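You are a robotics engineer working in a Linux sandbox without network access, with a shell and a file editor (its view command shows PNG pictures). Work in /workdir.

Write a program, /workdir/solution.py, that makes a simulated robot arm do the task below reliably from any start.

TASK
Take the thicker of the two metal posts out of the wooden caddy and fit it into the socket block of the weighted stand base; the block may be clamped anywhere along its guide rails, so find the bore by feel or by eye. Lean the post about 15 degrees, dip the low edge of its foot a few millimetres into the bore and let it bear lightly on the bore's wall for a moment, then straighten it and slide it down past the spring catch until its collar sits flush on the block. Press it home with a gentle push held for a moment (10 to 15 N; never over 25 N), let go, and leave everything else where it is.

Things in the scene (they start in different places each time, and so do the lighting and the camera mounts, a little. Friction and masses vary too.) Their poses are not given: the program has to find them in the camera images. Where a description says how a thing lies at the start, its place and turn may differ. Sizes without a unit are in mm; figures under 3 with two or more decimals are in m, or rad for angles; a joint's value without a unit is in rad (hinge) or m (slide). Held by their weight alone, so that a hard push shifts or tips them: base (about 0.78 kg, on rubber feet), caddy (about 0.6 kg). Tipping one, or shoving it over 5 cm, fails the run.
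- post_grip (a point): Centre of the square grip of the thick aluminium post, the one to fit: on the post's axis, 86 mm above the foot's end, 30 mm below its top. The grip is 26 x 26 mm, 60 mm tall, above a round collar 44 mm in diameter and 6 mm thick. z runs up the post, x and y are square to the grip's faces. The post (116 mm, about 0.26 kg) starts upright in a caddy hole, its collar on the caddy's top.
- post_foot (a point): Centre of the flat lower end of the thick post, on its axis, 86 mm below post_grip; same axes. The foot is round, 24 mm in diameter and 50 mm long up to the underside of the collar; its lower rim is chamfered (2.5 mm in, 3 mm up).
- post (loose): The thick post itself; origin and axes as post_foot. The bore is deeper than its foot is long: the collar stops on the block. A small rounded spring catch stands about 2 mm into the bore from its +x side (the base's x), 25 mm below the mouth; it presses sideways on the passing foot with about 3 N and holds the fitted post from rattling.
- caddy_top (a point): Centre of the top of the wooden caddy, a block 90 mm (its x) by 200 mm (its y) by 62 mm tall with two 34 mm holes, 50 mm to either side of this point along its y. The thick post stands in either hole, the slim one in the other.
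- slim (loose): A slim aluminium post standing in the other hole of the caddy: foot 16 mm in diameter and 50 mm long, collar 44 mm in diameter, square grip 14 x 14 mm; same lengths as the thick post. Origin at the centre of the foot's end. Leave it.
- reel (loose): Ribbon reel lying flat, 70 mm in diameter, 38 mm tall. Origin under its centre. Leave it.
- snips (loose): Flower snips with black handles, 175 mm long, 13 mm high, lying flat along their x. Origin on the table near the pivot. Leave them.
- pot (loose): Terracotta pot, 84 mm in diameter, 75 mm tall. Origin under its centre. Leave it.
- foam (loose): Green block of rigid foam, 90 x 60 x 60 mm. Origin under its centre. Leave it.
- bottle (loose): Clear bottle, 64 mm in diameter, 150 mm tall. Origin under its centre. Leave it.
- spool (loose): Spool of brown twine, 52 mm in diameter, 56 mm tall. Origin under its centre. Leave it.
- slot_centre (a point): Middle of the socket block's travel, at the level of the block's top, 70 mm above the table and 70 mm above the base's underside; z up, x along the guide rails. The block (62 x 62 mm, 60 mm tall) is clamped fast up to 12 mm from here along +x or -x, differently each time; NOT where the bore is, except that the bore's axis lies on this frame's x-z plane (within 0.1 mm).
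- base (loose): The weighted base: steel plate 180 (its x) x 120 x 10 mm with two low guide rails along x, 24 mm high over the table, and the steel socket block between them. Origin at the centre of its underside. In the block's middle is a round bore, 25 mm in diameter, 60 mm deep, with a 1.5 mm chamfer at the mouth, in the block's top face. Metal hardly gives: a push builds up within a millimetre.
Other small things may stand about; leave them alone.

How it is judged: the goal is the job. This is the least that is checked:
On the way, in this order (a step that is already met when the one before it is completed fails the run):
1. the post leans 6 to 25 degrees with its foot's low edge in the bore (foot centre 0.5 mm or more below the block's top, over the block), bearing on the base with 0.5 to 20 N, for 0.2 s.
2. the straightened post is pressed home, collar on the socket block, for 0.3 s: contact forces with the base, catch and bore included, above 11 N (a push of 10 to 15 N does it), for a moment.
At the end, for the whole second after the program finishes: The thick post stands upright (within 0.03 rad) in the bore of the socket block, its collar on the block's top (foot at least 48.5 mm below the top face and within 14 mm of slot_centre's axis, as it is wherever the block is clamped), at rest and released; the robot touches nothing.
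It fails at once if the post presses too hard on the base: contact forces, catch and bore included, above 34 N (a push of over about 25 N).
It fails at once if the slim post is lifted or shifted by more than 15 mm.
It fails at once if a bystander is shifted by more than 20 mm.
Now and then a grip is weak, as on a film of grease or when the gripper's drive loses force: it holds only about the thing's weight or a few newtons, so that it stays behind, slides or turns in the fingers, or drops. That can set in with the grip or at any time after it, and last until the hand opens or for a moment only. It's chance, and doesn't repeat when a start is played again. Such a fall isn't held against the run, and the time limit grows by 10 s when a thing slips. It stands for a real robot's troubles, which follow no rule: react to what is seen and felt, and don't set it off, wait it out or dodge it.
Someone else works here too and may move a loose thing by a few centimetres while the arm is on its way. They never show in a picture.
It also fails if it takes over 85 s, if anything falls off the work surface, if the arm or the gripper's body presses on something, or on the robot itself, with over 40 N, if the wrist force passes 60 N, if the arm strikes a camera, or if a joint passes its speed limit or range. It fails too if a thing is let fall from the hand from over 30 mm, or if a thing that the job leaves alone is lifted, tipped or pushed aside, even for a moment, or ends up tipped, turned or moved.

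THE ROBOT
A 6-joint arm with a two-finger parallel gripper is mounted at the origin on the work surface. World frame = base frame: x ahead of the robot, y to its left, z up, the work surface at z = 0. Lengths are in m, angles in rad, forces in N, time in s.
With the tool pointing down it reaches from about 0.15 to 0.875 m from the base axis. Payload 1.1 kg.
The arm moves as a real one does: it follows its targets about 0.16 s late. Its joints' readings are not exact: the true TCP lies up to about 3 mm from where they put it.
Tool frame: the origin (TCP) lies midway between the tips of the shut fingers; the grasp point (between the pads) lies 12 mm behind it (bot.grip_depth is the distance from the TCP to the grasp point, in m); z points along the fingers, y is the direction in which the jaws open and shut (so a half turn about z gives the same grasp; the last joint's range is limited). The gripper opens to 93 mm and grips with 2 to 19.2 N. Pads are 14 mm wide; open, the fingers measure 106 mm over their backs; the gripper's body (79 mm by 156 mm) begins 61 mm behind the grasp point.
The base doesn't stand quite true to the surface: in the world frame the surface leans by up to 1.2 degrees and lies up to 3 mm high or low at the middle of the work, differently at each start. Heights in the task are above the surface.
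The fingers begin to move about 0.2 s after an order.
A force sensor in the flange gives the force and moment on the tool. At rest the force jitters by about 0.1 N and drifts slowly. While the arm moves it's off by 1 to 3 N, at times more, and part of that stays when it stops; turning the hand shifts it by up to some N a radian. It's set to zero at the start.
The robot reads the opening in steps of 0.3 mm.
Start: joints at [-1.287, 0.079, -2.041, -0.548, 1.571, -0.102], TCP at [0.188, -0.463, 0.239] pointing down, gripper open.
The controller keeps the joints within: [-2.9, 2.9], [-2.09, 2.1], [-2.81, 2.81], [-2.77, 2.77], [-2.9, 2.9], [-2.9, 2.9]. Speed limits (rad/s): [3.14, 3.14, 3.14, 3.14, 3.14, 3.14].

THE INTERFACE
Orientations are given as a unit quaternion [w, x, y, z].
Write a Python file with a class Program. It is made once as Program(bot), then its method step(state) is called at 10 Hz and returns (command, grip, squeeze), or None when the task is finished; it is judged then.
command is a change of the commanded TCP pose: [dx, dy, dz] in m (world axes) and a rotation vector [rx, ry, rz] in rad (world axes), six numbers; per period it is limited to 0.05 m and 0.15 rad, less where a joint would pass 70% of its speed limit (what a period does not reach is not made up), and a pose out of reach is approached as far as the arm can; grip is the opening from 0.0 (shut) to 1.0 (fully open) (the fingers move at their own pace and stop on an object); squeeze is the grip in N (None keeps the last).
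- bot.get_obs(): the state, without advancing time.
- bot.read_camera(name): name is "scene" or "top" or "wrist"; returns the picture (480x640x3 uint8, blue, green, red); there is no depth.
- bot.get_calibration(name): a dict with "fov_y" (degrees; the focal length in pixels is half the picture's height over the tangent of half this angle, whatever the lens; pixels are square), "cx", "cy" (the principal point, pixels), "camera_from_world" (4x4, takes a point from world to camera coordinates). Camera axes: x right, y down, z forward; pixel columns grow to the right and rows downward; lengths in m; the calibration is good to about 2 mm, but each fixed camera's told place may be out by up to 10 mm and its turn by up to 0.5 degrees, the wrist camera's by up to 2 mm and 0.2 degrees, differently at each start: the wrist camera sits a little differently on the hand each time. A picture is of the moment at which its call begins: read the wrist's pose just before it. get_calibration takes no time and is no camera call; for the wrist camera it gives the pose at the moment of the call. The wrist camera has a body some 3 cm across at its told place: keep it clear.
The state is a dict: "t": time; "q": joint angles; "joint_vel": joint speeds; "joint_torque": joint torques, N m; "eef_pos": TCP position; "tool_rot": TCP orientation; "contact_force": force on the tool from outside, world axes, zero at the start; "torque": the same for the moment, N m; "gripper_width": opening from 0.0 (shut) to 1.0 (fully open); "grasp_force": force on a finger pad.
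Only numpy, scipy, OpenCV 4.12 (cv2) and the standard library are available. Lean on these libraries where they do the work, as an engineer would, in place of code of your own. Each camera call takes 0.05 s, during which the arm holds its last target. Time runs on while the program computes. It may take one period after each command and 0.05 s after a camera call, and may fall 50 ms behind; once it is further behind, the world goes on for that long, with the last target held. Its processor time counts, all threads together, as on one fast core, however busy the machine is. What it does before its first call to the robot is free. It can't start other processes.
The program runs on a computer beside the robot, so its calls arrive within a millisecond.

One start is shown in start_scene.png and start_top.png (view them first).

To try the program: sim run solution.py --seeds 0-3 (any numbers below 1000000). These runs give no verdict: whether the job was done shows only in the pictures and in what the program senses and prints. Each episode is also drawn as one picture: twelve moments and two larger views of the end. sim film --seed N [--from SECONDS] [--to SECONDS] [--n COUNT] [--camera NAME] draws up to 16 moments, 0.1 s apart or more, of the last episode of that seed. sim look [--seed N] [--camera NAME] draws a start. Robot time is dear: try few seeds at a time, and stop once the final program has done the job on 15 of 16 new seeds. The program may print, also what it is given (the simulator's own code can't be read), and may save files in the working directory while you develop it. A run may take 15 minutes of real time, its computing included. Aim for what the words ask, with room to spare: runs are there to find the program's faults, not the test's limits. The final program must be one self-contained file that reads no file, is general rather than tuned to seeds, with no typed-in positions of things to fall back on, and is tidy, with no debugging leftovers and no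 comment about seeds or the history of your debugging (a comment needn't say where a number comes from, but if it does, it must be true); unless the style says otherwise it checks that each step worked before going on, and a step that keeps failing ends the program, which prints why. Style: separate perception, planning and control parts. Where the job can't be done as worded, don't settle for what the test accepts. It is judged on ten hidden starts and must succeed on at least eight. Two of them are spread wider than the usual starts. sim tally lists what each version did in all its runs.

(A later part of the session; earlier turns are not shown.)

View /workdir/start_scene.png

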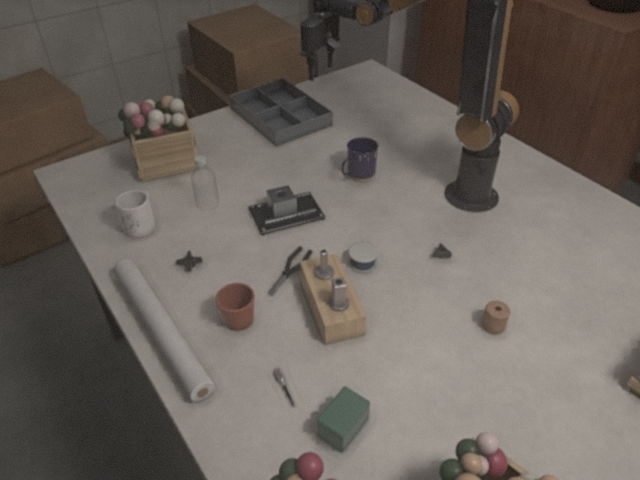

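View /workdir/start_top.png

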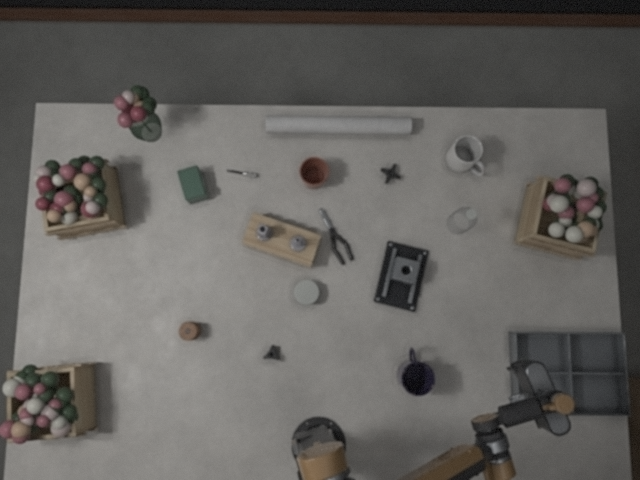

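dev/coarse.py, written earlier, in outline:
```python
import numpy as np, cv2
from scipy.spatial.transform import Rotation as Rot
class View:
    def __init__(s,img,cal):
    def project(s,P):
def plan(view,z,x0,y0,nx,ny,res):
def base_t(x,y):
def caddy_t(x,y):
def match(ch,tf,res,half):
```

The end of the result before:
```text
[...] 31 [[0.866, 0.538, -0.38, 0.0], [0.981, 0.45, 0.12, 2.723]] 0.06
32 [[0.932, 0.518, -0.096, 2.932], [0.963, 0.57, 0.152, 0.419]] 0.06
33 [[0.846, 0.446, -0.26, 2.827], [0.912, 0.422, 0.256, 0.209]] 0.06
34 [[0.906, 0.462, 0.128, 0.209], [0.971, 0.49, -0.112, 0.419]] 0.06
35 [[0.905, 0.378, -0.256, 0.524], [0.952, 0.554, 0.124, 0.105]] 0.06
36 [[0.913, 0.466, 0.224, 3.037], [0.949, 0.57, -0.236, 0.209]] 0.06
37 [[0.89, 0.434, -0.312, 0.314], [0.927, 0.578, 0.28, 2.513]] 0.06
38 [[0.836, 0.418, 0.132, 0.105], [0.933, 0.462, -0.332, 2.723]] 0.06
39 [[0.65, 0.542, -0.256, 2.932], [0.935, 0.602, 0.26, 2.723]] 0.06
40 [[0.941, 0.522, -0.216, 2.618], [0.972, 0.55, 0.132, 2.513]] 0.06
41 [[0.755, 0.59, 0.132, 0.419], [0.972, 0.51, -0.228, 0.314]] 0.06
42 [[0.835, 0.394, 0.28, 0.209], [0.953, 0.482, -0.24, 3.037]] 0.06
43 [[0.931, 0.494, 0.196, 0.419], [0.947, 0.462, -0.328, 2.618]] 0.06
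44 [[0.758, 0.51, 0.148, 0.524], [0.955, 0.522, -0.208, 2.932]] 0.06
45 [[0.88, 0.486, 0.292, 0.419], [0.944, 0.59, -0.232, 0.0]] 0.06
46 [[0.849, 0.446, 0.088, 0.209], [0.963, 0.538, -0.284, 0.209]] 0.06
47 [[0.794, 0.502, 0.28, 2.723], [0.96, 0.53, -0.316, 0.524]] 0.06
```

```bash
cd /workdir; cat > dev/common.py <<'E'
import pickle,time
def down(h): return Rot.from_euler('z',h)*Rot.from_euler('x',np.pi)
def wrap(a,p): return (a+p/2)%p-p/2
class Base:
    def __init__(s,bot):
        s.bot=bot; s.st=bot.get_obs(); s.p=s.st['eef_pos'].copy(); s.R=Rot.from_quat(s.st['tool_rot'],scalar_first=True); s.g=1.; s.sq=19.2
        s.shots=[]; s.log=[]; s.gen=s.run()
    def step(s,st):
        s.st=st; s.log.append((st,s.p.copy(),s.R.as_quat()))
        r=next(s.gen,None)
        if r is None: pickle.dump((s.shots,s.log),open('/workdir/dev/d_%d.pkl'%(time.time()*1000),'wb'))
        return r
    def cmd(s,p,R):
        c=np.r_[p-s.p,(R*s.R.inv()).as_rotvec()]; s.p=np.array(p); s.R=R
        return c,s.g,s.sq
    def move(s,p,R,v=.25,w=.8):
        p0,R0=s.p.copy(),s.R; rv=(R*R0.inv()).as_rotvec(); p=np.array(p)
        n=int(np.ceil(max(np.linalg.norm(p-p0)/v,np.linalg.norm(rv)/w,.2)*15))
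        for i in range(1,n+1):
            u=i/n;u=u*u*(3-2*u); yield s.cmd(p0+u*(p-p0),Rot.from_rotvec(rv*u)*R0)
    def wait(s,n):
        for i in range(n): yield s.cmd(s.p,s.R)
    def snap(s,name,cam='wrist'):
        st=s.bot.get_obs(); cal=s.bot.get_calibration(cam); im=s.bot.read_camera(cam); s.shots.append((name,im,cal,st)); return View(im,cal)
E
cat > dev/b1.py <<'E'
class Program(Base):
    def run(s):
        b,c=find(s.snap('top','top')); s.snap('scene','scene'); print(b,c)
        for nm,o in sorted((('base',b),('caddy',c)),key=lambda a:a[1][2]):
            az=np.arctan2(o[2],o[1]); h=az+wrap(o[3]-az,np.pi); e=np.array([np.cos(h),np.sin(h),0]); n=np.array([-e[1],e[0],0])
            P=np.array([o[1],o[2],0])
            for de,dn,z in ((0,0,.25),(-.03,.06,.19),(.05,-.08,.19),(0,-.02,.17)):
                yield from s.move(P+de*e+dn*n+[0,0,z],down(h)); yield from s.wait(5); s.snap(nm)
                print(nm,np.round((s.st['eef_pos']-s.p)*1e3,2),np.round(s.st['contact_force'],2),np.round(s.st['q'],2))
            yield from s.move(s.p+[0,0,.07],s.R)
E
(sed '/^if __name__/,$d' dev/coarse.py; cat dev/common.py dev/b1.py) > dev/p1.py; sim run dev/p1.py --seeds 0-2
cat > dev/sheet.py <<'E'
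import sys,pickle,cv2,numpy as np
sh,_=pickle.load(open(sys.argv[1],'rb')); im=[s[1] for s in sh if s[0] not in('top',)]
while len(im)%3: im.append(im[0]*0)
cv2.imwrite('dev/m.png',np.vstack([np.hstack(im[i:i+3]) for i in range(0,len(im),3)]))
E
python3 dev/sheet.py $(ls dev/d_*|head -1)
```

View /workdir/dev/m.png

```text
seed 0: ran (16.7 s)
  peaks (forces smoothed over 0.04 s; joint_speed as a share of its limit): {'wrist_N': 0.78, 'joint_speed': 0.4}
  printed:
    (0.8232913017272949, np.float64(0.45399999999999996), np.float64(0.28), np.float64(2.5132741228718345)) (0.9716805219650269, np.float64(0.43), np.float64(-0.09599999999999997), np.float64(0.5235987755982988))
    caddy [ 0.13 -0.72  0.96] [-13.25 -10.27  -0.55] [-0.34 -0.09 -2.17 -0.51  1.57 -0.86]
    caddy [ 0.43 -0.76  1.07] [-13.08 -10.09  -0.11] [-0.29 -0.15 -2.42 -0.7   1.57 -0.82]
    caddy [ 0.13 -0.47  1.2 ] [-13.01  -9.88   0.  ] [-0.36  0.23 -2.02 -0.68  1.57 -0.89]
    caddy [ 0.4  -0.73  0.8 ] [-12.36 -10.17  -0.12] [-0.37  0.1  -2.25 -0.78  1.57 -0.89]
    base [ 0.21 -0.81  1.04] [-6.17 -0.79 -0.11] [ 0.46  0.14 -1.93 -0.5   1.57  1.08]
    base [ 0.32 -0.75  1.48] [-5.85 -0.49 -0.3 ] [ 0.55  0.33 -1.87 -0.64  1.57  1.18]
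    base [ 0.15 -0.35  0.85] [-6.25 -0.33 -0.15] [ 0.29  0.12 -2.15 -0.7   1.57  0.92]
    base [ 0.34 -0.98  1.22] [-6.13 -0.83 -0.42] [ 0.44  0.23 -2.09 -0.75  1.57  1.07]
seed 1: ran (18.2 s)
  peaks (forces smoothed over 0.04 s; joint_speed as a share of its limit): {'wrist_N': 0.85, 'joint_speed': 0.25}
  printed:
    (0.8965462446212769, np.float64(0.542), np.float64(-0.27599999999999997), np.float64(0.5235987755982988)) (0.9532204866409302, np.float64(0.41), np.float64(0.3360000000000001), np.float64(0.3141592653589793))
    base [ 0.12 -0.68  0.85] [ 0.81 11.5  -0.29] [-0.56  0.32 -1.71 -0.46  1.57 -1.08]
    base [ 0.39 -0.77  0.85] [ 1.05 11.    0.42] [-0.55  0.25 -1.99 -0.67  1.57 -1.08]
    base [ 0.09 -0.55  1.13] [ 0.82 11.47 -0.22] [-0.55  0.6  -1.46 -0.49  1.57 -1.07]
    base [ 0.52 -0.49  0.5 ] [ 1.01 10.88  0.11] [-0.57  0.46 -1.75 -0.64  1.57 -1.09]
    caddy [ 0.26 -0.77  0.83] [1.71 9.64 0.6 ] [ 0.59  0.13 -1.94 -0.51  1.57  0.28]
    caddy [ 0.5  -0.73  1.2 ] [2.12 9.99 0.43] [ 0.72  0.22 -2.03 -0.68  1.57  0.4 ]
    caddy [-0.08 -0.31  0.83] [ 1.3   9.74 -0.17] [ 0.43  0.28 -1.95 -0.66  1.57  0.11]
    caddy [ 0.48 -0.85  0.8 ] [1.81 9.45 0.26] [ 0.55  0.25 -2.06 -0.74  1.57  0.24]
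seed 2: ran (16.3 s)
  peaks (forces smoothed over 0.04 s; joint_speed as a share of its limit): {'wrist_N': 0.83, 'joint_speed': 0.2}; upsets: ['base was moved 19 mm at 11.5 s']
  printed:
    (0.7580563426017761, np.float64(0.5780000000000001), np.float64(0.276), np.float64(2.6179938779914944)) (0.9726086258888245, np.float64(0.40599999999999997), np.float64(-0.13999999999999996), np.float64(2.722713633111154))
    caddy [ 0.06 -0.77  0.95] [0.4  1.42 0.41] [-0.45 -0.12 -2.2  -0.51  1.57 -0.03]
    caddy [ 0.29 -0.93  1.29] [0.21 1.68 0.52] [-0.31 -0.06 -2.34 -0.71  1.57  0.11]
    caddy [ 0.26 -0.33  1.08] [-0.01  1.98  0.42] [-0.62  0.11 -2.16 -0.71  1.57 -0.2 ]
    caddy [ 0.24 -0.96  0.93] [ 0.12  1.59 -0.11] [-0.5   0.03 -2.32 -0.79  1.57 -0.08]
    base [ 0.19 -0.79  1.07] [ 0.53  1.44 -0.2 ] [ 0.37  0.39 -1.61 -0.43  1.57  0.89]
    base [ 0.33 -0.77  1.46] [0.43 1.29 0.11] [ 0.46  0.54 -1.56 -0.53  1.57  0.98]
    base [ 0.06 -0.17  0.88] [0.21 1.41 0.38] [ 0.22  0.4  -1.78 -0.61  1.57  0.74]
    base [ 0.33 -1.02  1.19] [ 0.63  1.53 -0.03] [ 0.34  0.46 -1.75 -0.64  1.57  0.87]
seed 0 drawn, picture: /workdir/pics/film_5_0.png
seed 1 drawn, picture: /workdir/pics/film_5_1.png
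seed 2 drawn, picture: /workdir/pics/film_5_2.png
3 run
```

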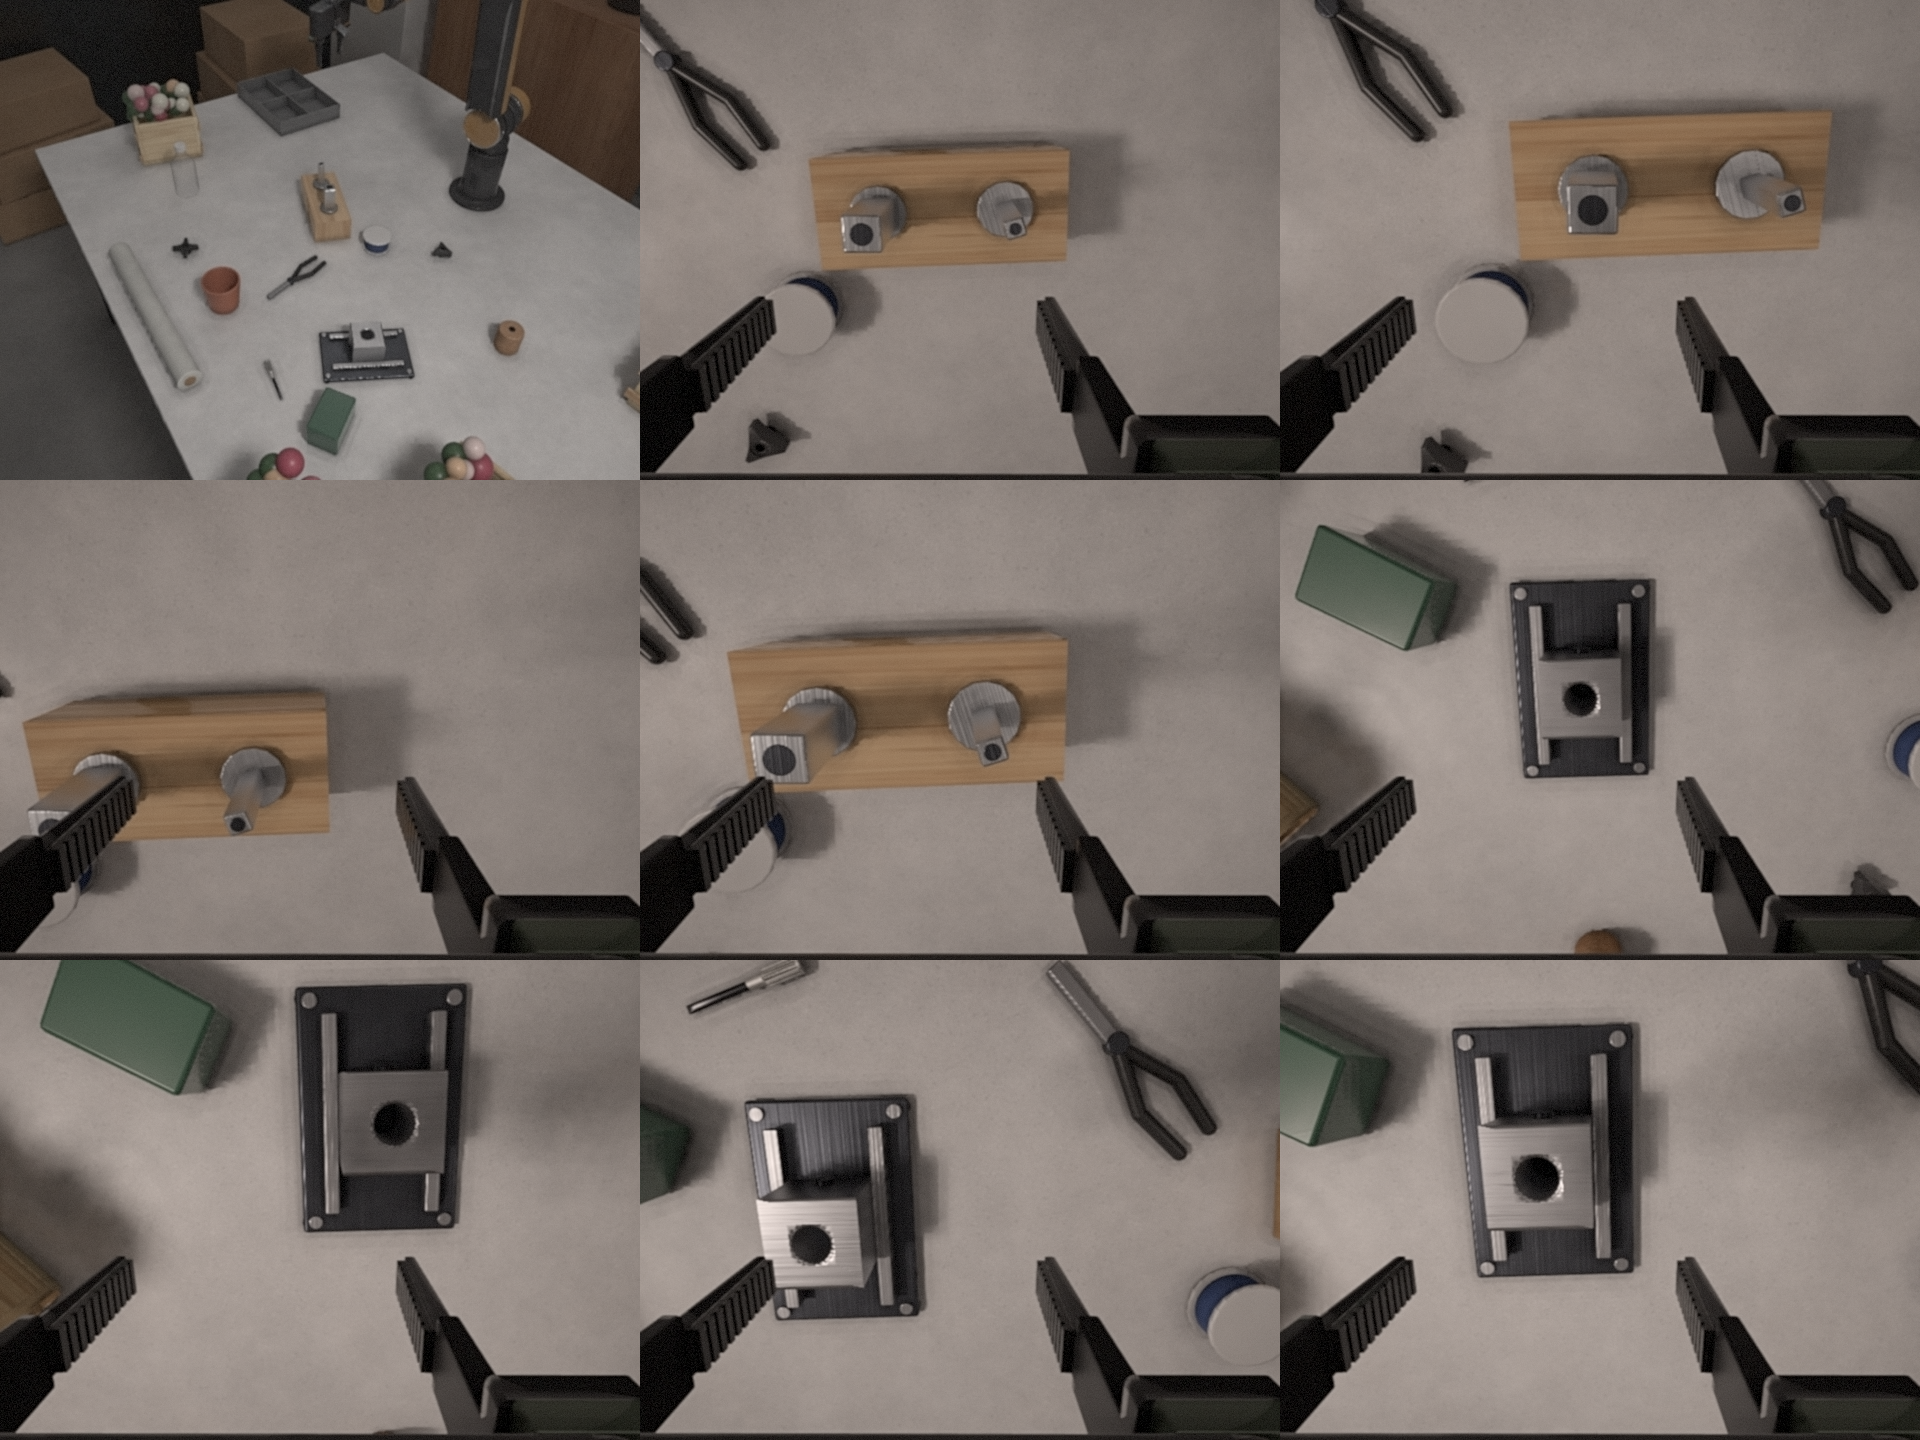

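```bash
cd /workdir; cat > dev/z.py <<'E'
import pickle,glob,cv2,numpy as np,sys
sys.path.insert(0,'dev'); from coarse import *
rows=[]
for f in sorted(glob.glob('dev/d_*'))[:3]:
    sh,_=pickle.load(open(f,'rb')); b,c=find(View(sh[0][1],sh[0][2])); r=[]
    for nm,o,w in (('base',b,100),('caddy',c,160)):
        L=[s for s in sh if s[0]==nm]
        for s in (L[1],L[3]):
            u=View(s[1],s[2]).project(np.array([o[1],o[2],.08]))
            r.append(cv2.resize(cv2.getRectSubPix(s[1],(2*w,2*w),tuple(u)),(500,500),interpolation=cv2.INTER_CUBIC))
    rows.append(np.hstack(r))
cv2.imwrite('dev/m.png',np.vstack(rows))
E
python3 dev/z.py
```

View /workdir/dev/m.png

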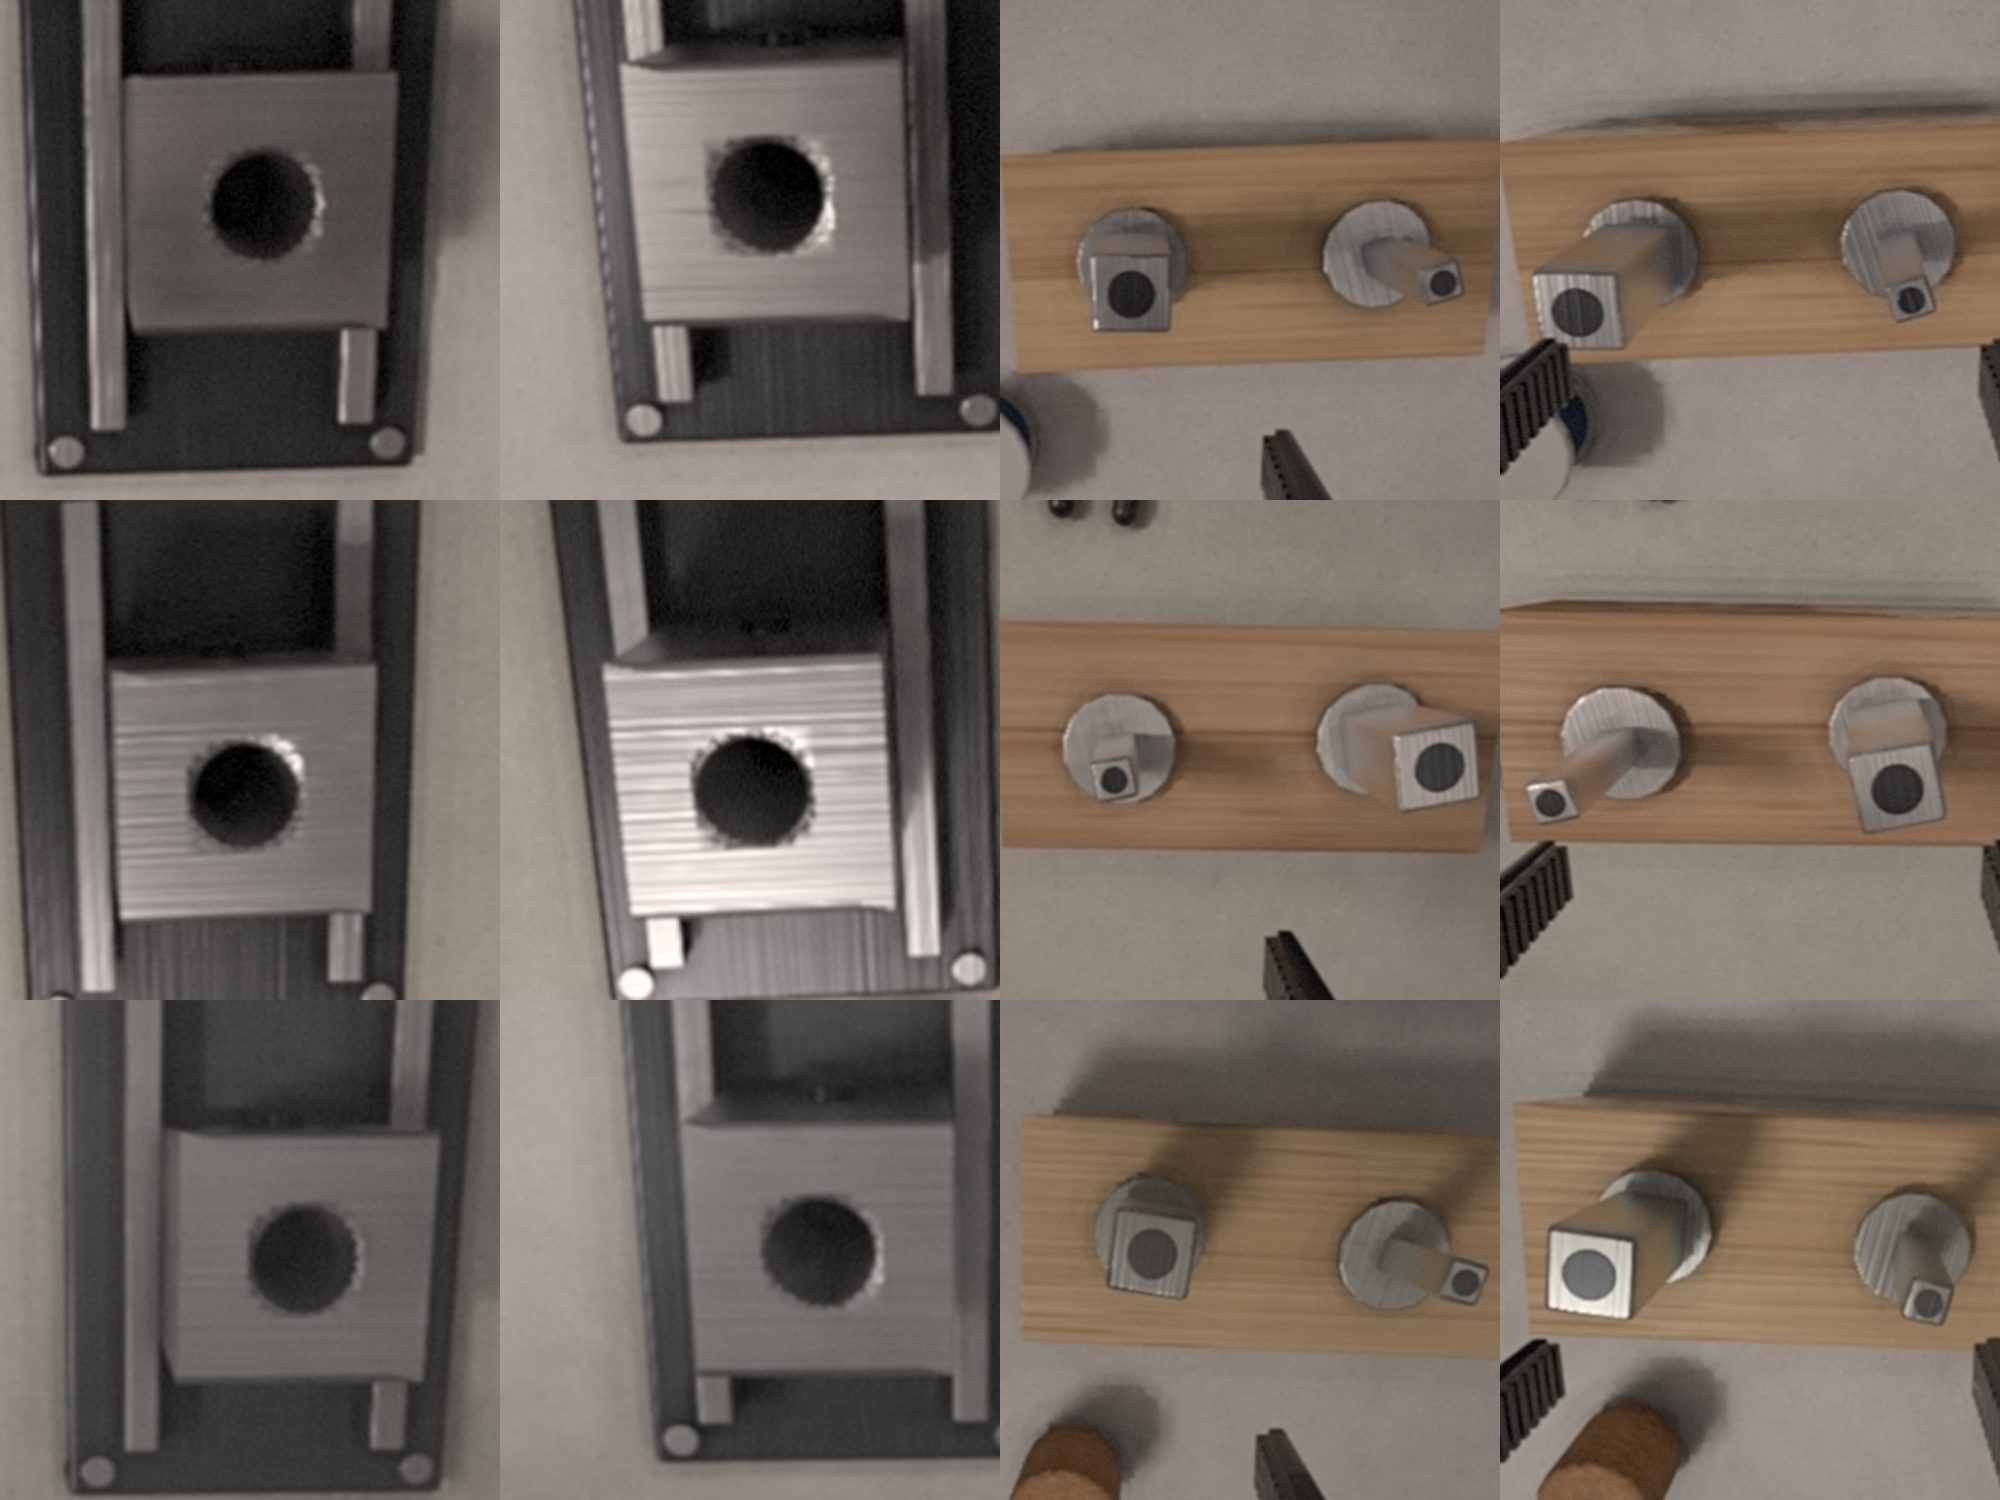

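```bash
cd /workdir; cat > dev/fit.py <<'E'
import pickle,glob,cv2,numpy as np,sys
sys.path.insert(0,'dev'); from coarse import *
from scipy.optimize import least_squares
np.set_printoptions(precision=3,suppress=True,linewidth=200)
def proj(v,P,k):
    p=P@v.T[:3,:3].T+v.T[:3,3]; x=p[:,:2]/p[:,2:]; r2=(x*x).sum(1,keepdims=True)
    return x*(1+k*r2)*v.f+v.c
def circ(c,r,n):
    a=np.arange(n)*2*np.pi/n; d=np.c_[np.cos(a),np.sin(a),0*a]; return np.array(c)+r*d,d
def side(c,nrm,half,n):
    nrm=np.array(nrm,float); t=np.array([-nrm[1],nrm[0],0]); return np.array(c)+np.linspace(-half,half,n)[:,None]*t,np.tile(nrm,(n,1))
def model(g,s,cam):
    sx,sy,sz,sr,br,bh,pg=g; L=[]
    for a in(-1,1):
        for b in(-1,1): L.append((*circ([a*sx,b*sy,sz],sr,16),-1))
    for a in(-1,1):
        L.append((*side([a*(.09+pg),0,0 if a*cam[0]>.09 else .01],[a,0,0],.05,20),1))
        L.append((*side([0,a*(.06+pg),0 if a*cam[1]>.06 else .01],[0,a,0],.08,30),1))
        L.append((*side([s+a*bh,0,.07],[a,0,0],.022,16),-1))
        L.append((*side([s,a*bh,.07],[0,a,0],.027,16),-1))
    L.append((*circ([s,0,.0685],br,40),1))
    return np.vstack([l[0] for l in L]),np.vstack([l[1] for l in L]),np.concatenate([[l[2]]*len(l[0]) for l in L]),np.concatenate([[i]*len(l[0]) for i,l in enumerate(L)])
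def W(x,P): return Rot.from_rotvec(x[3:6]).apply(P)+x[:3]
def meas(v,x,P,N,pol,k,w):
    u=proj(v,W(x,P),k); T=np.cross(N,[0,0,1]); t=proj(v,W(x,P+T*1e-4),k)-u; t/=np.linalg.norm(t,axis=1)[:,None]; n=np.c_[-t[:,1],t[:,0]]
    n*=np.sign(((proj(v,W(x,P+N*1e-4),k)-u)*n).sum(1))[:,None]
    o=np.arange(-w-1,w+1.01,.25); g=cv2.GaussianBlur(v.img.astype(np.float32).mean(2),(0,0),.7)
    pr=cv2.remap(g,(u[:,None]+o[None,:,None]*n[:,None]).astype(np.float32),None,cv2.INTER_CUBIC)
    d=(pr[:,8:]-pr[:,:-8])*pol[:,None]; i=d.argmax(1); ok=(d.max(1)>6)&(i>0)&(i<d.shape[1]-1)
    return u+o[4:-4][i][:,None]*n,n,ok
if __name__=='__main__':
  V=[]
  for f in sorted(glob.glob('dev/d_*'))[:3]:
    sh,_=pickle.load(open(f,'rb'))
    for s in sh:
        if s[0]!='base': continue
        v=View(s[1],s[2]); b,c=find(View(sh[0][1],sh[0][2]))
        p=plan(v,.01,b[1]-.17,b[2]-.17,170,170,.002); 
        def bt(x,y):
            t=np.ones_like(x); t[(abs(x)<.09)&(abs(y)<.06)]=0; return t
        m=match(np.log(p.mean(2)+10),bt,.002,.11)
        x=np.array([m[1]+b[1]-.17,m[2]+b[2]-.17,0,0,0,m[3]-(np.pi if m[3]>1.57 else 0),0])
        g=np.array([.08,.05,.012,.005,.0125,.031,0])
        cam=Rot.from_rotvec(x[3:6]).inv().apply(np.linalg.inv(v.T)[:3,3]-x[:3])
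        for w in (16,16,10,10,6,4,3):
            P,N,pol,id_=model(g,x[6],cam); q,n,ok=meas(v,x,P,N,pol,0,w)
            if w>6: ok&=id_>3
            x=least_squares(lambda x:np.r_[((proj(v,W(x,model(g,x[6],cam)[0]),0)-q)*n).sum(1)[ok],x[3:5]*100],x,loss='soft_l1',x_scale=.001).x
        V.append([v,x,cam])
  k=0
  for it in range(3):
    M=[]
    for v,x,cam in V:
        P,N,pol,id_=model(g,x[6],cam); M.append(meas(v,x,P,N,pol,k,3))
    def res(z):
        return np.concatenate([((proj(v,W(z[8+7*i:],model(z[1:8],z[14+7*i],cam)[0]),z[0])-M[i][0])*M[i][1]).sum(1)[M[i][2]] for i,(v,x,cam) in enumerate(V)])
    r=least_squares(res,np.r_[k,g,np.concatenate([a[1] for a in V])],loss='cauchy',f_scale=.4,x_scale='jac',max_nfev=20); z=r.x; k=z[0]; g=z[1:8]
    for i,a in enumerate(V): a[1]=z[8+7*i:15+7*i]
    print(k,g*1e3,np.median(abs(r.fun)))
  ims=[]
  for v,x,cam in V:
    print(x[:3]*1e3,Rot.from_rotvec(x[3:6]).apply([0,0,1])[:2]*57.3,x[6]*1e3,W(x,np.array([x[6],0,.07]))*1e3)
    im=v.img.copy()
    for u in proj(v,W(x,model(g,x[6],cam)[0]),k): cv2.circle(im,tuple(np.round(u).astype(int)),0,(0,255,0))
    ims.append(im)
  cv2.imwrite('dev/m.png',np.vstack([np.hstack(ims[i:i+3]) for i in range(0,12,3)]))
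E
python3 dev/fit.py
```

View /workdir/dev/m.png

```text
-0.015999116451670885 [80.029 50.006 15.084  5.008 12.986 31.22  -0.078] 0.2541424360079538
-0.012704432793684044 [80.007 50.014 15.284  5.046 13.001 31.23  -0.042] 0.2510401502774385
-0.012188028547991298 [80.016 50.02  15.26   5.05  13.009 31.227 -0.044] 0.25058890112034776
[568.607 279.102  -0.129] [-0.502 -1.094] -0.5443429255020291 [567.517 278.027  69.857]
[584.134 269.325  -0.371] [-0.747 -1.468] 0.22174241441811393 [583.416 267.426  69.6  ]
[578.899 251.806  -1.8  ] [ 4.143 -2.776] -5.944107786914018 [578.736 251.204  68.449]
[585.464 269.176   0.416] [-0.224 -0.632] -0.4186939307725697 [584.823 268.605  70.412]
[448.119 287.017   4.312] [ 0.55  -1.307] -5.123355380641525 [444.53  288.263  74.396]
[447.448 286.416   3.347] [-0.184 -1.587] -4.597915586544005 [443.399 287.029  73.378]
[470.859 253.473  -3.855] [-15.721  -2.151] 20.309342146620807 [470.158 257.128  68.937]
[496.509 254.107   1.41 ] [-0.777 -2.777] -4.226426193666335 [492.05  253.068  71.388]
[ 550.538 -286.839   -2.004] [ 0.526 -0.576] -6.431457518427584 [ 545.631 -290.795   68.008]
[ 549.898 -287.594   -1.609] [ 0.566 -0.995] -6.594120499610349 [ 544.904 -292.151   68.375]
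[ 551.689 -285.431   -6.78 ] [  6.612 -12.248] -9.594750906286196 [ 551.464 -305.203   61.052]
[ 550.23  -287.213   -2.14 ] [ 0.441 -0.268] -6.7943642307299115 [ 544.907 -290.977   67.886]
```

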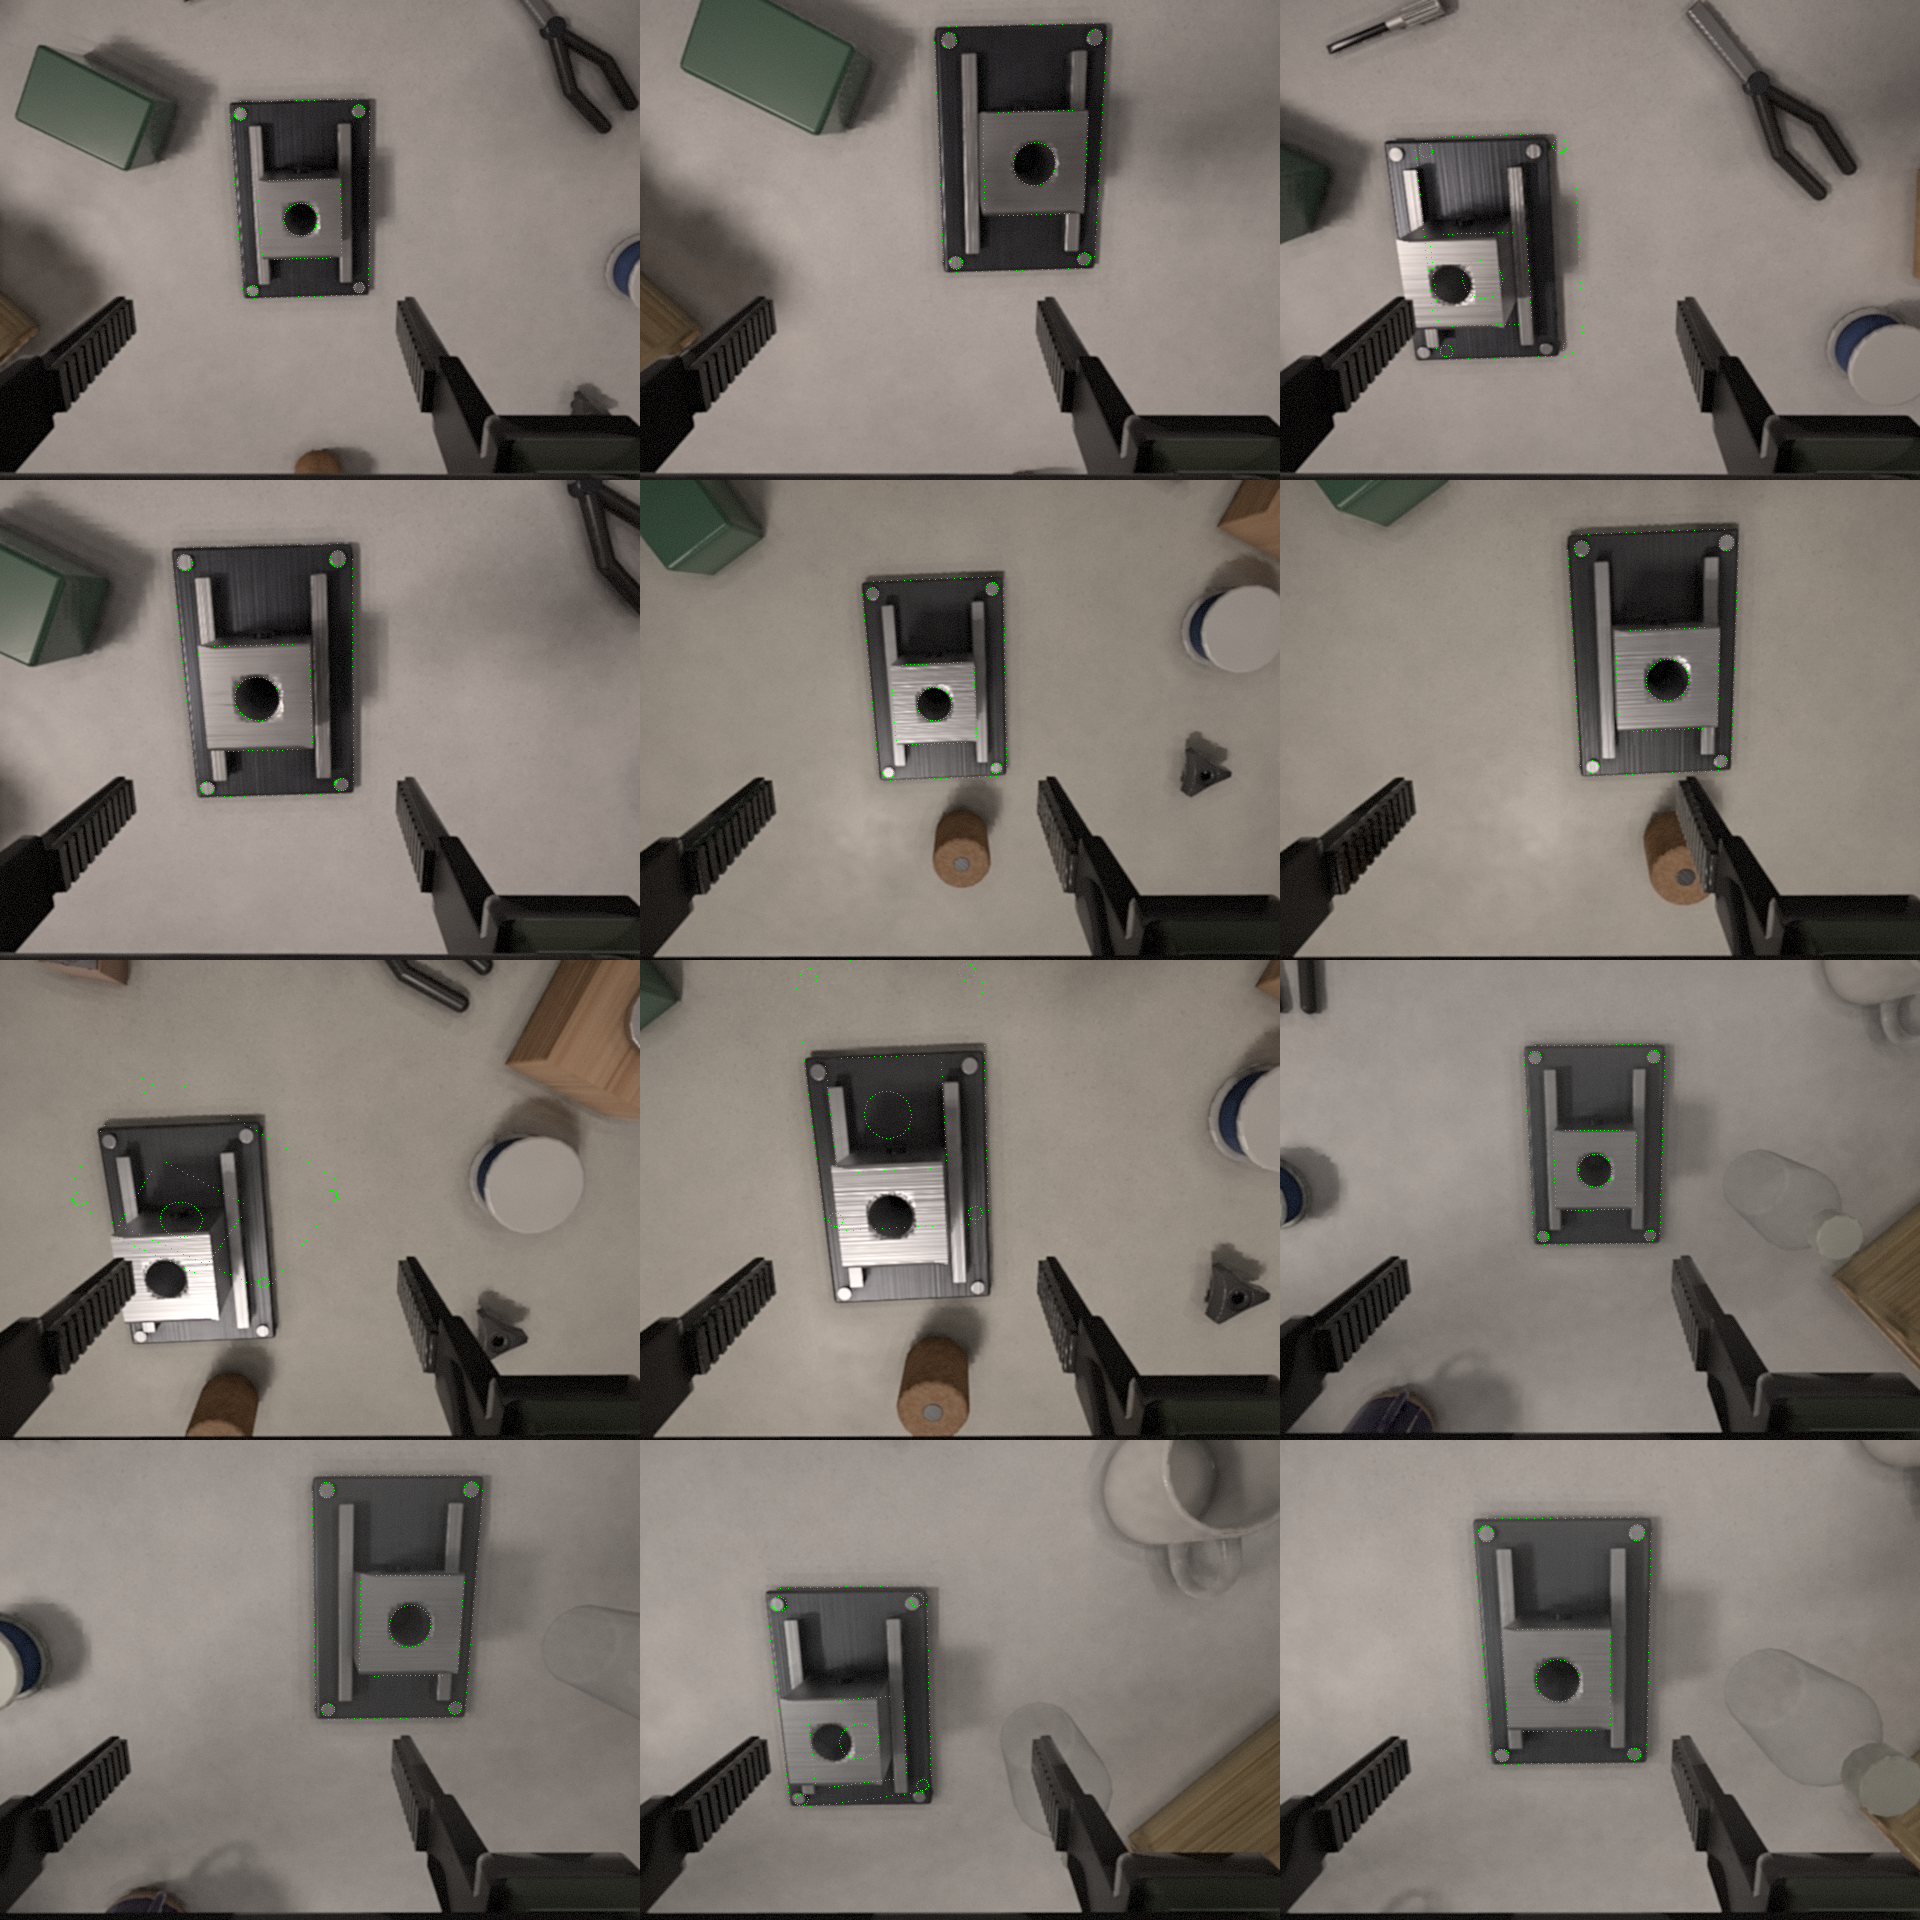

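```bash
cd /workdir; python3 -c "
import pickle,glob,numpy as np
np.set_printoptions(precision=2,suppress=True,linewidth=200)
_,log=pickle.load(open(sorted(glob.glob('dev/d_*'))[1],'rb'))
for st,p,q in log[20:85]: print(round(st['t'],2),st['eef_pos']*1e3,(st['eef_pos']-p)*1e3,st['contact_force'],np.round(st['torque']*100,1))
"; python3 -c "import matplotlib"
```

```text
2.1 [ 331.16 -247.24  246.24] [-15.75 -25.38   0.5 ] [-10.49  -3.32   0.48] [-11.4  34.8   7.1]
2.2 [ 341.86 -230.99  246.79] [-15.41 -24.8    0.52] [-12.05  -4.04  -0.01] [-11.4  37.8   9. ]
2.3 [ 351.89 -214.76  246.75] [-15.37 -23.71  -0.04] [-11.3   -3.38   0.45] [-12.7  37.4   8.8]
2.4 [ 361.57 -199.05  247.39] [-15.23 -22.46   0.11] [-11.53  -5.11  -0.97] [-16.4  39.7   9.6]
2.5 [ 371.31 -184.29  248.33] [-14.51 -21.35   0.6 ] [-12.35  -5.92  -0.57] [-18.7  39.8  10.5]
2.6 [ 380.52 -170.25  248.84] [-13.71 -20.05   0.68] [-12.58  -7.23  -0.46] [-21.5  41.3  10.7]
2.7 [ 389.17 -157.04  249.29] [-12.78 -18.54   0.73] [-12.53  -6.35  -1.18] [-23.1  42.9  11.6]
2.8 [ 397.15 -144.79  249.68] [-11.76 -16.83   0.76] [-11.8   -7.83  -1.18] [-26.2  43.2  11.6]
2.9 [ 404.4  -133.62  250.01] [-10.61 -14.92   0.78] [-12.14  -8.72   0.13] [-25.2  43.6  11.9]
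3.0 [ 411.11 -123.86  250.32] [ -9.08 -13.     0.83] [-13.27 -10.01   0.05] [-28.1  42.4  12.6]
3.1 [ 417.02 -115.52  250.46] [ -7.35 -10.98   0.75] [-12.31  -8.25   0.18] [-28.8  43.4  13.2]
3.2 [ 421.83 -108.57  250.51] [-5.61 -8.7   0.64] [-13.33  -9.85  -0.2 ] [-29.4  43.9  13.8]
3.3 [ 425.53 -103.14  250.59] [-3.81 -6.15  0.63] [-12.97  -9.85  -0.59] [-30.7  44.3  14.5]
3.4 [428.11 -99.44 250.73] [-1.89 -3.44  0.73] [-13.42 -10.06   0.16] [-30.6  45.   14.8]
3.5 [429.49 -97.5  250.82] [-0.51 -1.5   0.82] [-13.1   -9.42  -0.21] [-30.4  44.7  14.8]
3.6 [429.94 -96.89 250.87] [-0.06 -0.89  0.87] [-13.55  -9.76  -0.45] [-32.   46.   14.1]
3.7 [430.06 -96.77 250.94] [ 0.06 -0.77  0.94] [-13.37  -9.9   -0.39] [-32.6  45.4  14.1]
3.8 [430.11 -96.74 250.96] [ 0.11 -0.74  0.96] [-13.29  -9.98  -0.48] [-33.   44.9  14.8]
3.9 [430.13 -96.72 250.96] [ 0.13 -0.72  0.96] [-13.25 -10.27  -0.55] [-32.7  45.2  14.4]
4.05 [430.32 -96.65 251.06] [ 4.46 -3.39  5.5 ] [-13.17 -10.07  -0.36] [-32.   44.8  14.7]
4.15 [428.41 -95.17 248.11] [12.92 -8.76 13.66] [-12.38 -10.39   0.28] [-32.6  40.6  14.1]
4.25 [420.71 -90.17 239.61] [ 18.7  -12.65  19.61] [-12.11 -10.95   0.9 ] [-33.4  40.1  13.8]
4.35 [409.33 -82.59 227.41] [ 20.8  -13.97  21.86] [-12.61 -11.05  -0.86] [-34.3  43.6  13.8]
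4.45 [396.4  -74.   213.65] [ 18.24 -12.23  19.21] [-12.4   -9.48  -0.95] [-33.2  44.3  14.3]
4.55 [384.81 -66.41 201.45] [10.79 -7.37 11.45] [-12.45  -8.84  -1.09] [-30.1  45.7  13.6]
4.65 [377.59 -61.72 193.95] [ 3.58 -2.68  3.95] [-12.89  -9.85  -0.79] [-30.8  46.7  14.4]
4.75 [375.24 -60.15 191.62] [ 1.22 -1.11  1.62] [-12.99 -10.4    0.2 ] [-31.8  44.5  14.3]
4.85 [374.81 -59.91 191.29] [ 0.79 -0.87  1.29] [-12.75 -10.39  -0.27] [-32.5  43.3  14. ]
4.95 [374.59 -59.83 191.16] [ 0.57 -0.79  1.16] [-12.71  -9.86  -0.3 ] [-32.3  44.   14.1]
5.05 [374.44 -59.79 191.07] [ 0.43 -0.76  1.07] [-13.08 -10.09  -0.11] [-32.5  43.4  14.1]
5.2 [374.38 -59.77 191.06] [-3.54  1.54  1.06] [-13.15 -10.18  -0.44] [-32.8  44.3  15. ]
5.3 [376.3  -60.47 191.15] [-12.2    7.02   1.15] [-12.94  -9.62  -0.72] [-29.3  47.   13.9]
5.4 [384.31 -64.77 191.66] [-19.79  11.81   1.66] [-14.04  -9.12  -1.26] [-31.1  46.9  13.7]
5.5 [397.21 -72.29 191.67] [-25.84  15.35   1.67] [-14.19 -10.27  -0.33] [-30.4  46.5  14.1]
5.6 [414.02 -82.07 191.65] [-29.64  17.59   1.65] [-13.65  -9.45   0.37] [-29.   45.8  13.8]
5.7 [433.45 -93.36 191.65] [-30.82  18.32   1.65] [-13.1  -10.14   0.28] [-32.6  44.7  14. ]
5.8 [ 453.87 -105.24  191.63] [-29.34  17.5    1.63] [-12.65 -10.05   0.1 ] [-31.6  46.4  13.7]
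5.9 [ 473.3  -116.62  191.4 ] [-25.51  15.21   1.4 ] [-13.13 -11.57   0.88] [-34.7  44.7  13.7]
6.0 [ 490.26 -126.61  191.11] [-19.14  11.4    1.11] [-11.63  -9.29   0.4 ] [-33.2  41.5  14.4]
6.1 [ 503.07 -134.16  190.77] [-10.23   6.12   0.77] [-12.38  -9.38   0.2 ] [-33.2  41.7  14.1]
6.2 [ 510.17 -138.47  190.48] [-3.13  1.82  0.48] [-12.5  -10.24   0.15] [-33.7  41.3  14.4]
6.3 [ 512.58 -140.01  190.65] [-0.72  0.27  0.65] [-13.25 -10.06  -0.27] [-31.6  43.5  14.5]
6.4 [ 513.18 -140.45  191.04] [-0.12 -0.17  1.04] [-12.99  -9.89  -0.27] [-31.6  43.2  14.3]
6.5 [ 513.38 -140.63  191.24] [ 0.08 -0.35  1.24] [-12.99  -9.58  -0.04] [-32.   44.3  14.6]
6.6 [ 513.43 -140.75  191.2 ] [ 0.13 -0.47  1.2 ] [-13.01  -9.88   0.  ] [-31.5  44.4  14.4]
6.75 [ 513.39 -140.86  191.04] [ 7.71 -3.38  3.12] [-12.41  -9.7    0.68] [-32.7  41.4  14.4]
6.85 [ 508.88 -139.25  188.84] [21.38 -8.45  5.88] [-11.19 -10.31   0.66] [-33.7  37.9  14.2]
6.95 [ 495.71 -134.41  184.89] [ 29.91 -11.6    7.85] [-12.8  -10.33   0.7 ] [-34.1  41.4  15. ]
7.05 [ 477.06 -127.53  180.05] [ 29.44 -11.41   7.97] [-12.84 -10.69   0.73] [-32.2  44.1  14.3]
7.15 [ 458.44 -120.63  175.27] [18.44 -7.31  5.27] [-12.95  -9.41   0.94] [-31.8  47.4  14. ]
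7.25 [ 446.24 -116.11  172.25] [ 6.24 -2.79  2.25] [-13.58  -9.74  -1.21] [-32.5  46.9  14.2]
7.35 [ 441.93 -114.55  171.31] [ 1.93 -1.23  1.31] [-12.6  -10.04   0.2 ] [-33.1  45.2  14.7]
7.45 [ 440.95 -114.24  170.99] [ 0.95 -0.92  0.99] [-12.54 -10.3   -0.17] [-34.3  42.4  13.6]
7.55 [ 440.56 -114.13  170.78] [ 0.56 -0.81  0.78] [-12.43 -10.04  -0.01] [-32.6  42.4  14.3]
7.65 [ 440.4  -114.05  170.8 ] [ 0.4  -0.73  0.8 ] [-12.36 -10.17  -0.12] [-32.4  42.3  13.7]
7.8 [ 440.28 -113.99  171.16] [ 0.28 -0.67 -6.12] [-11.9   -9.74  -0.23] [-33.4  40.1  14.5]
7.9 [ 438.91 -113.49  174.25] [ -1.09  -0.17 -20.39] [-12.86  -9.2   -0.66] [-31.1  43.4  14.7]
8.0 [ 439.2  -113.6   186.54] [ -0.8   -0.28 -28.82] [-13.69 -10.06  -0.59] [-30.6  43.7  14.6]
8.1 [ 439.76 -113.81  204.86] [ -0.24  -0.49 -27.86] [-12.67  -9.68   0.21] [-32.3  43.9  12.9]
8.2 [ 440.26 -113.98  223.43] [  0.26  -0.66 -16.57] [-13.72  -9.57   0.62] [-31.7  43.5  14.4]
8.3 [ 440.38 -114.03  235.75] [ 0.31 -2.7  -4.3 ] [-12.5  -10.2    0.42] [-32.4  44.4  14.3]
8.4 [ 440.01 -113.26  239.8 ] [-0.27 -7.68 -0.39] [-13.19 -10.4    0.27] [-34.4  44.8  14.6]
8.5 [ 440.06 -109.2   240.39] [ -0.54 -12.78  -0.04] [-12.68  -9.84  -0.32] [-33.5  43.6  14.4]
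8.6 [ 441.09 -101.9   241.48] [  0.06 -17.71   0.73] [-12.55 -10.76  -0.57] [-35.1  43.   14. ]
8.7 [441.56 -91.29 241.81] [ -0.01 -22.07   0.69] [-12.97 -10.29   0.3 ] [-31.6  44.1  13.6]
Traceback (most recent call last):
  File "<string>", line 1, in <module>
    import matplotlib
ModuleNotFoundError: No module named 'matplotlib'
```

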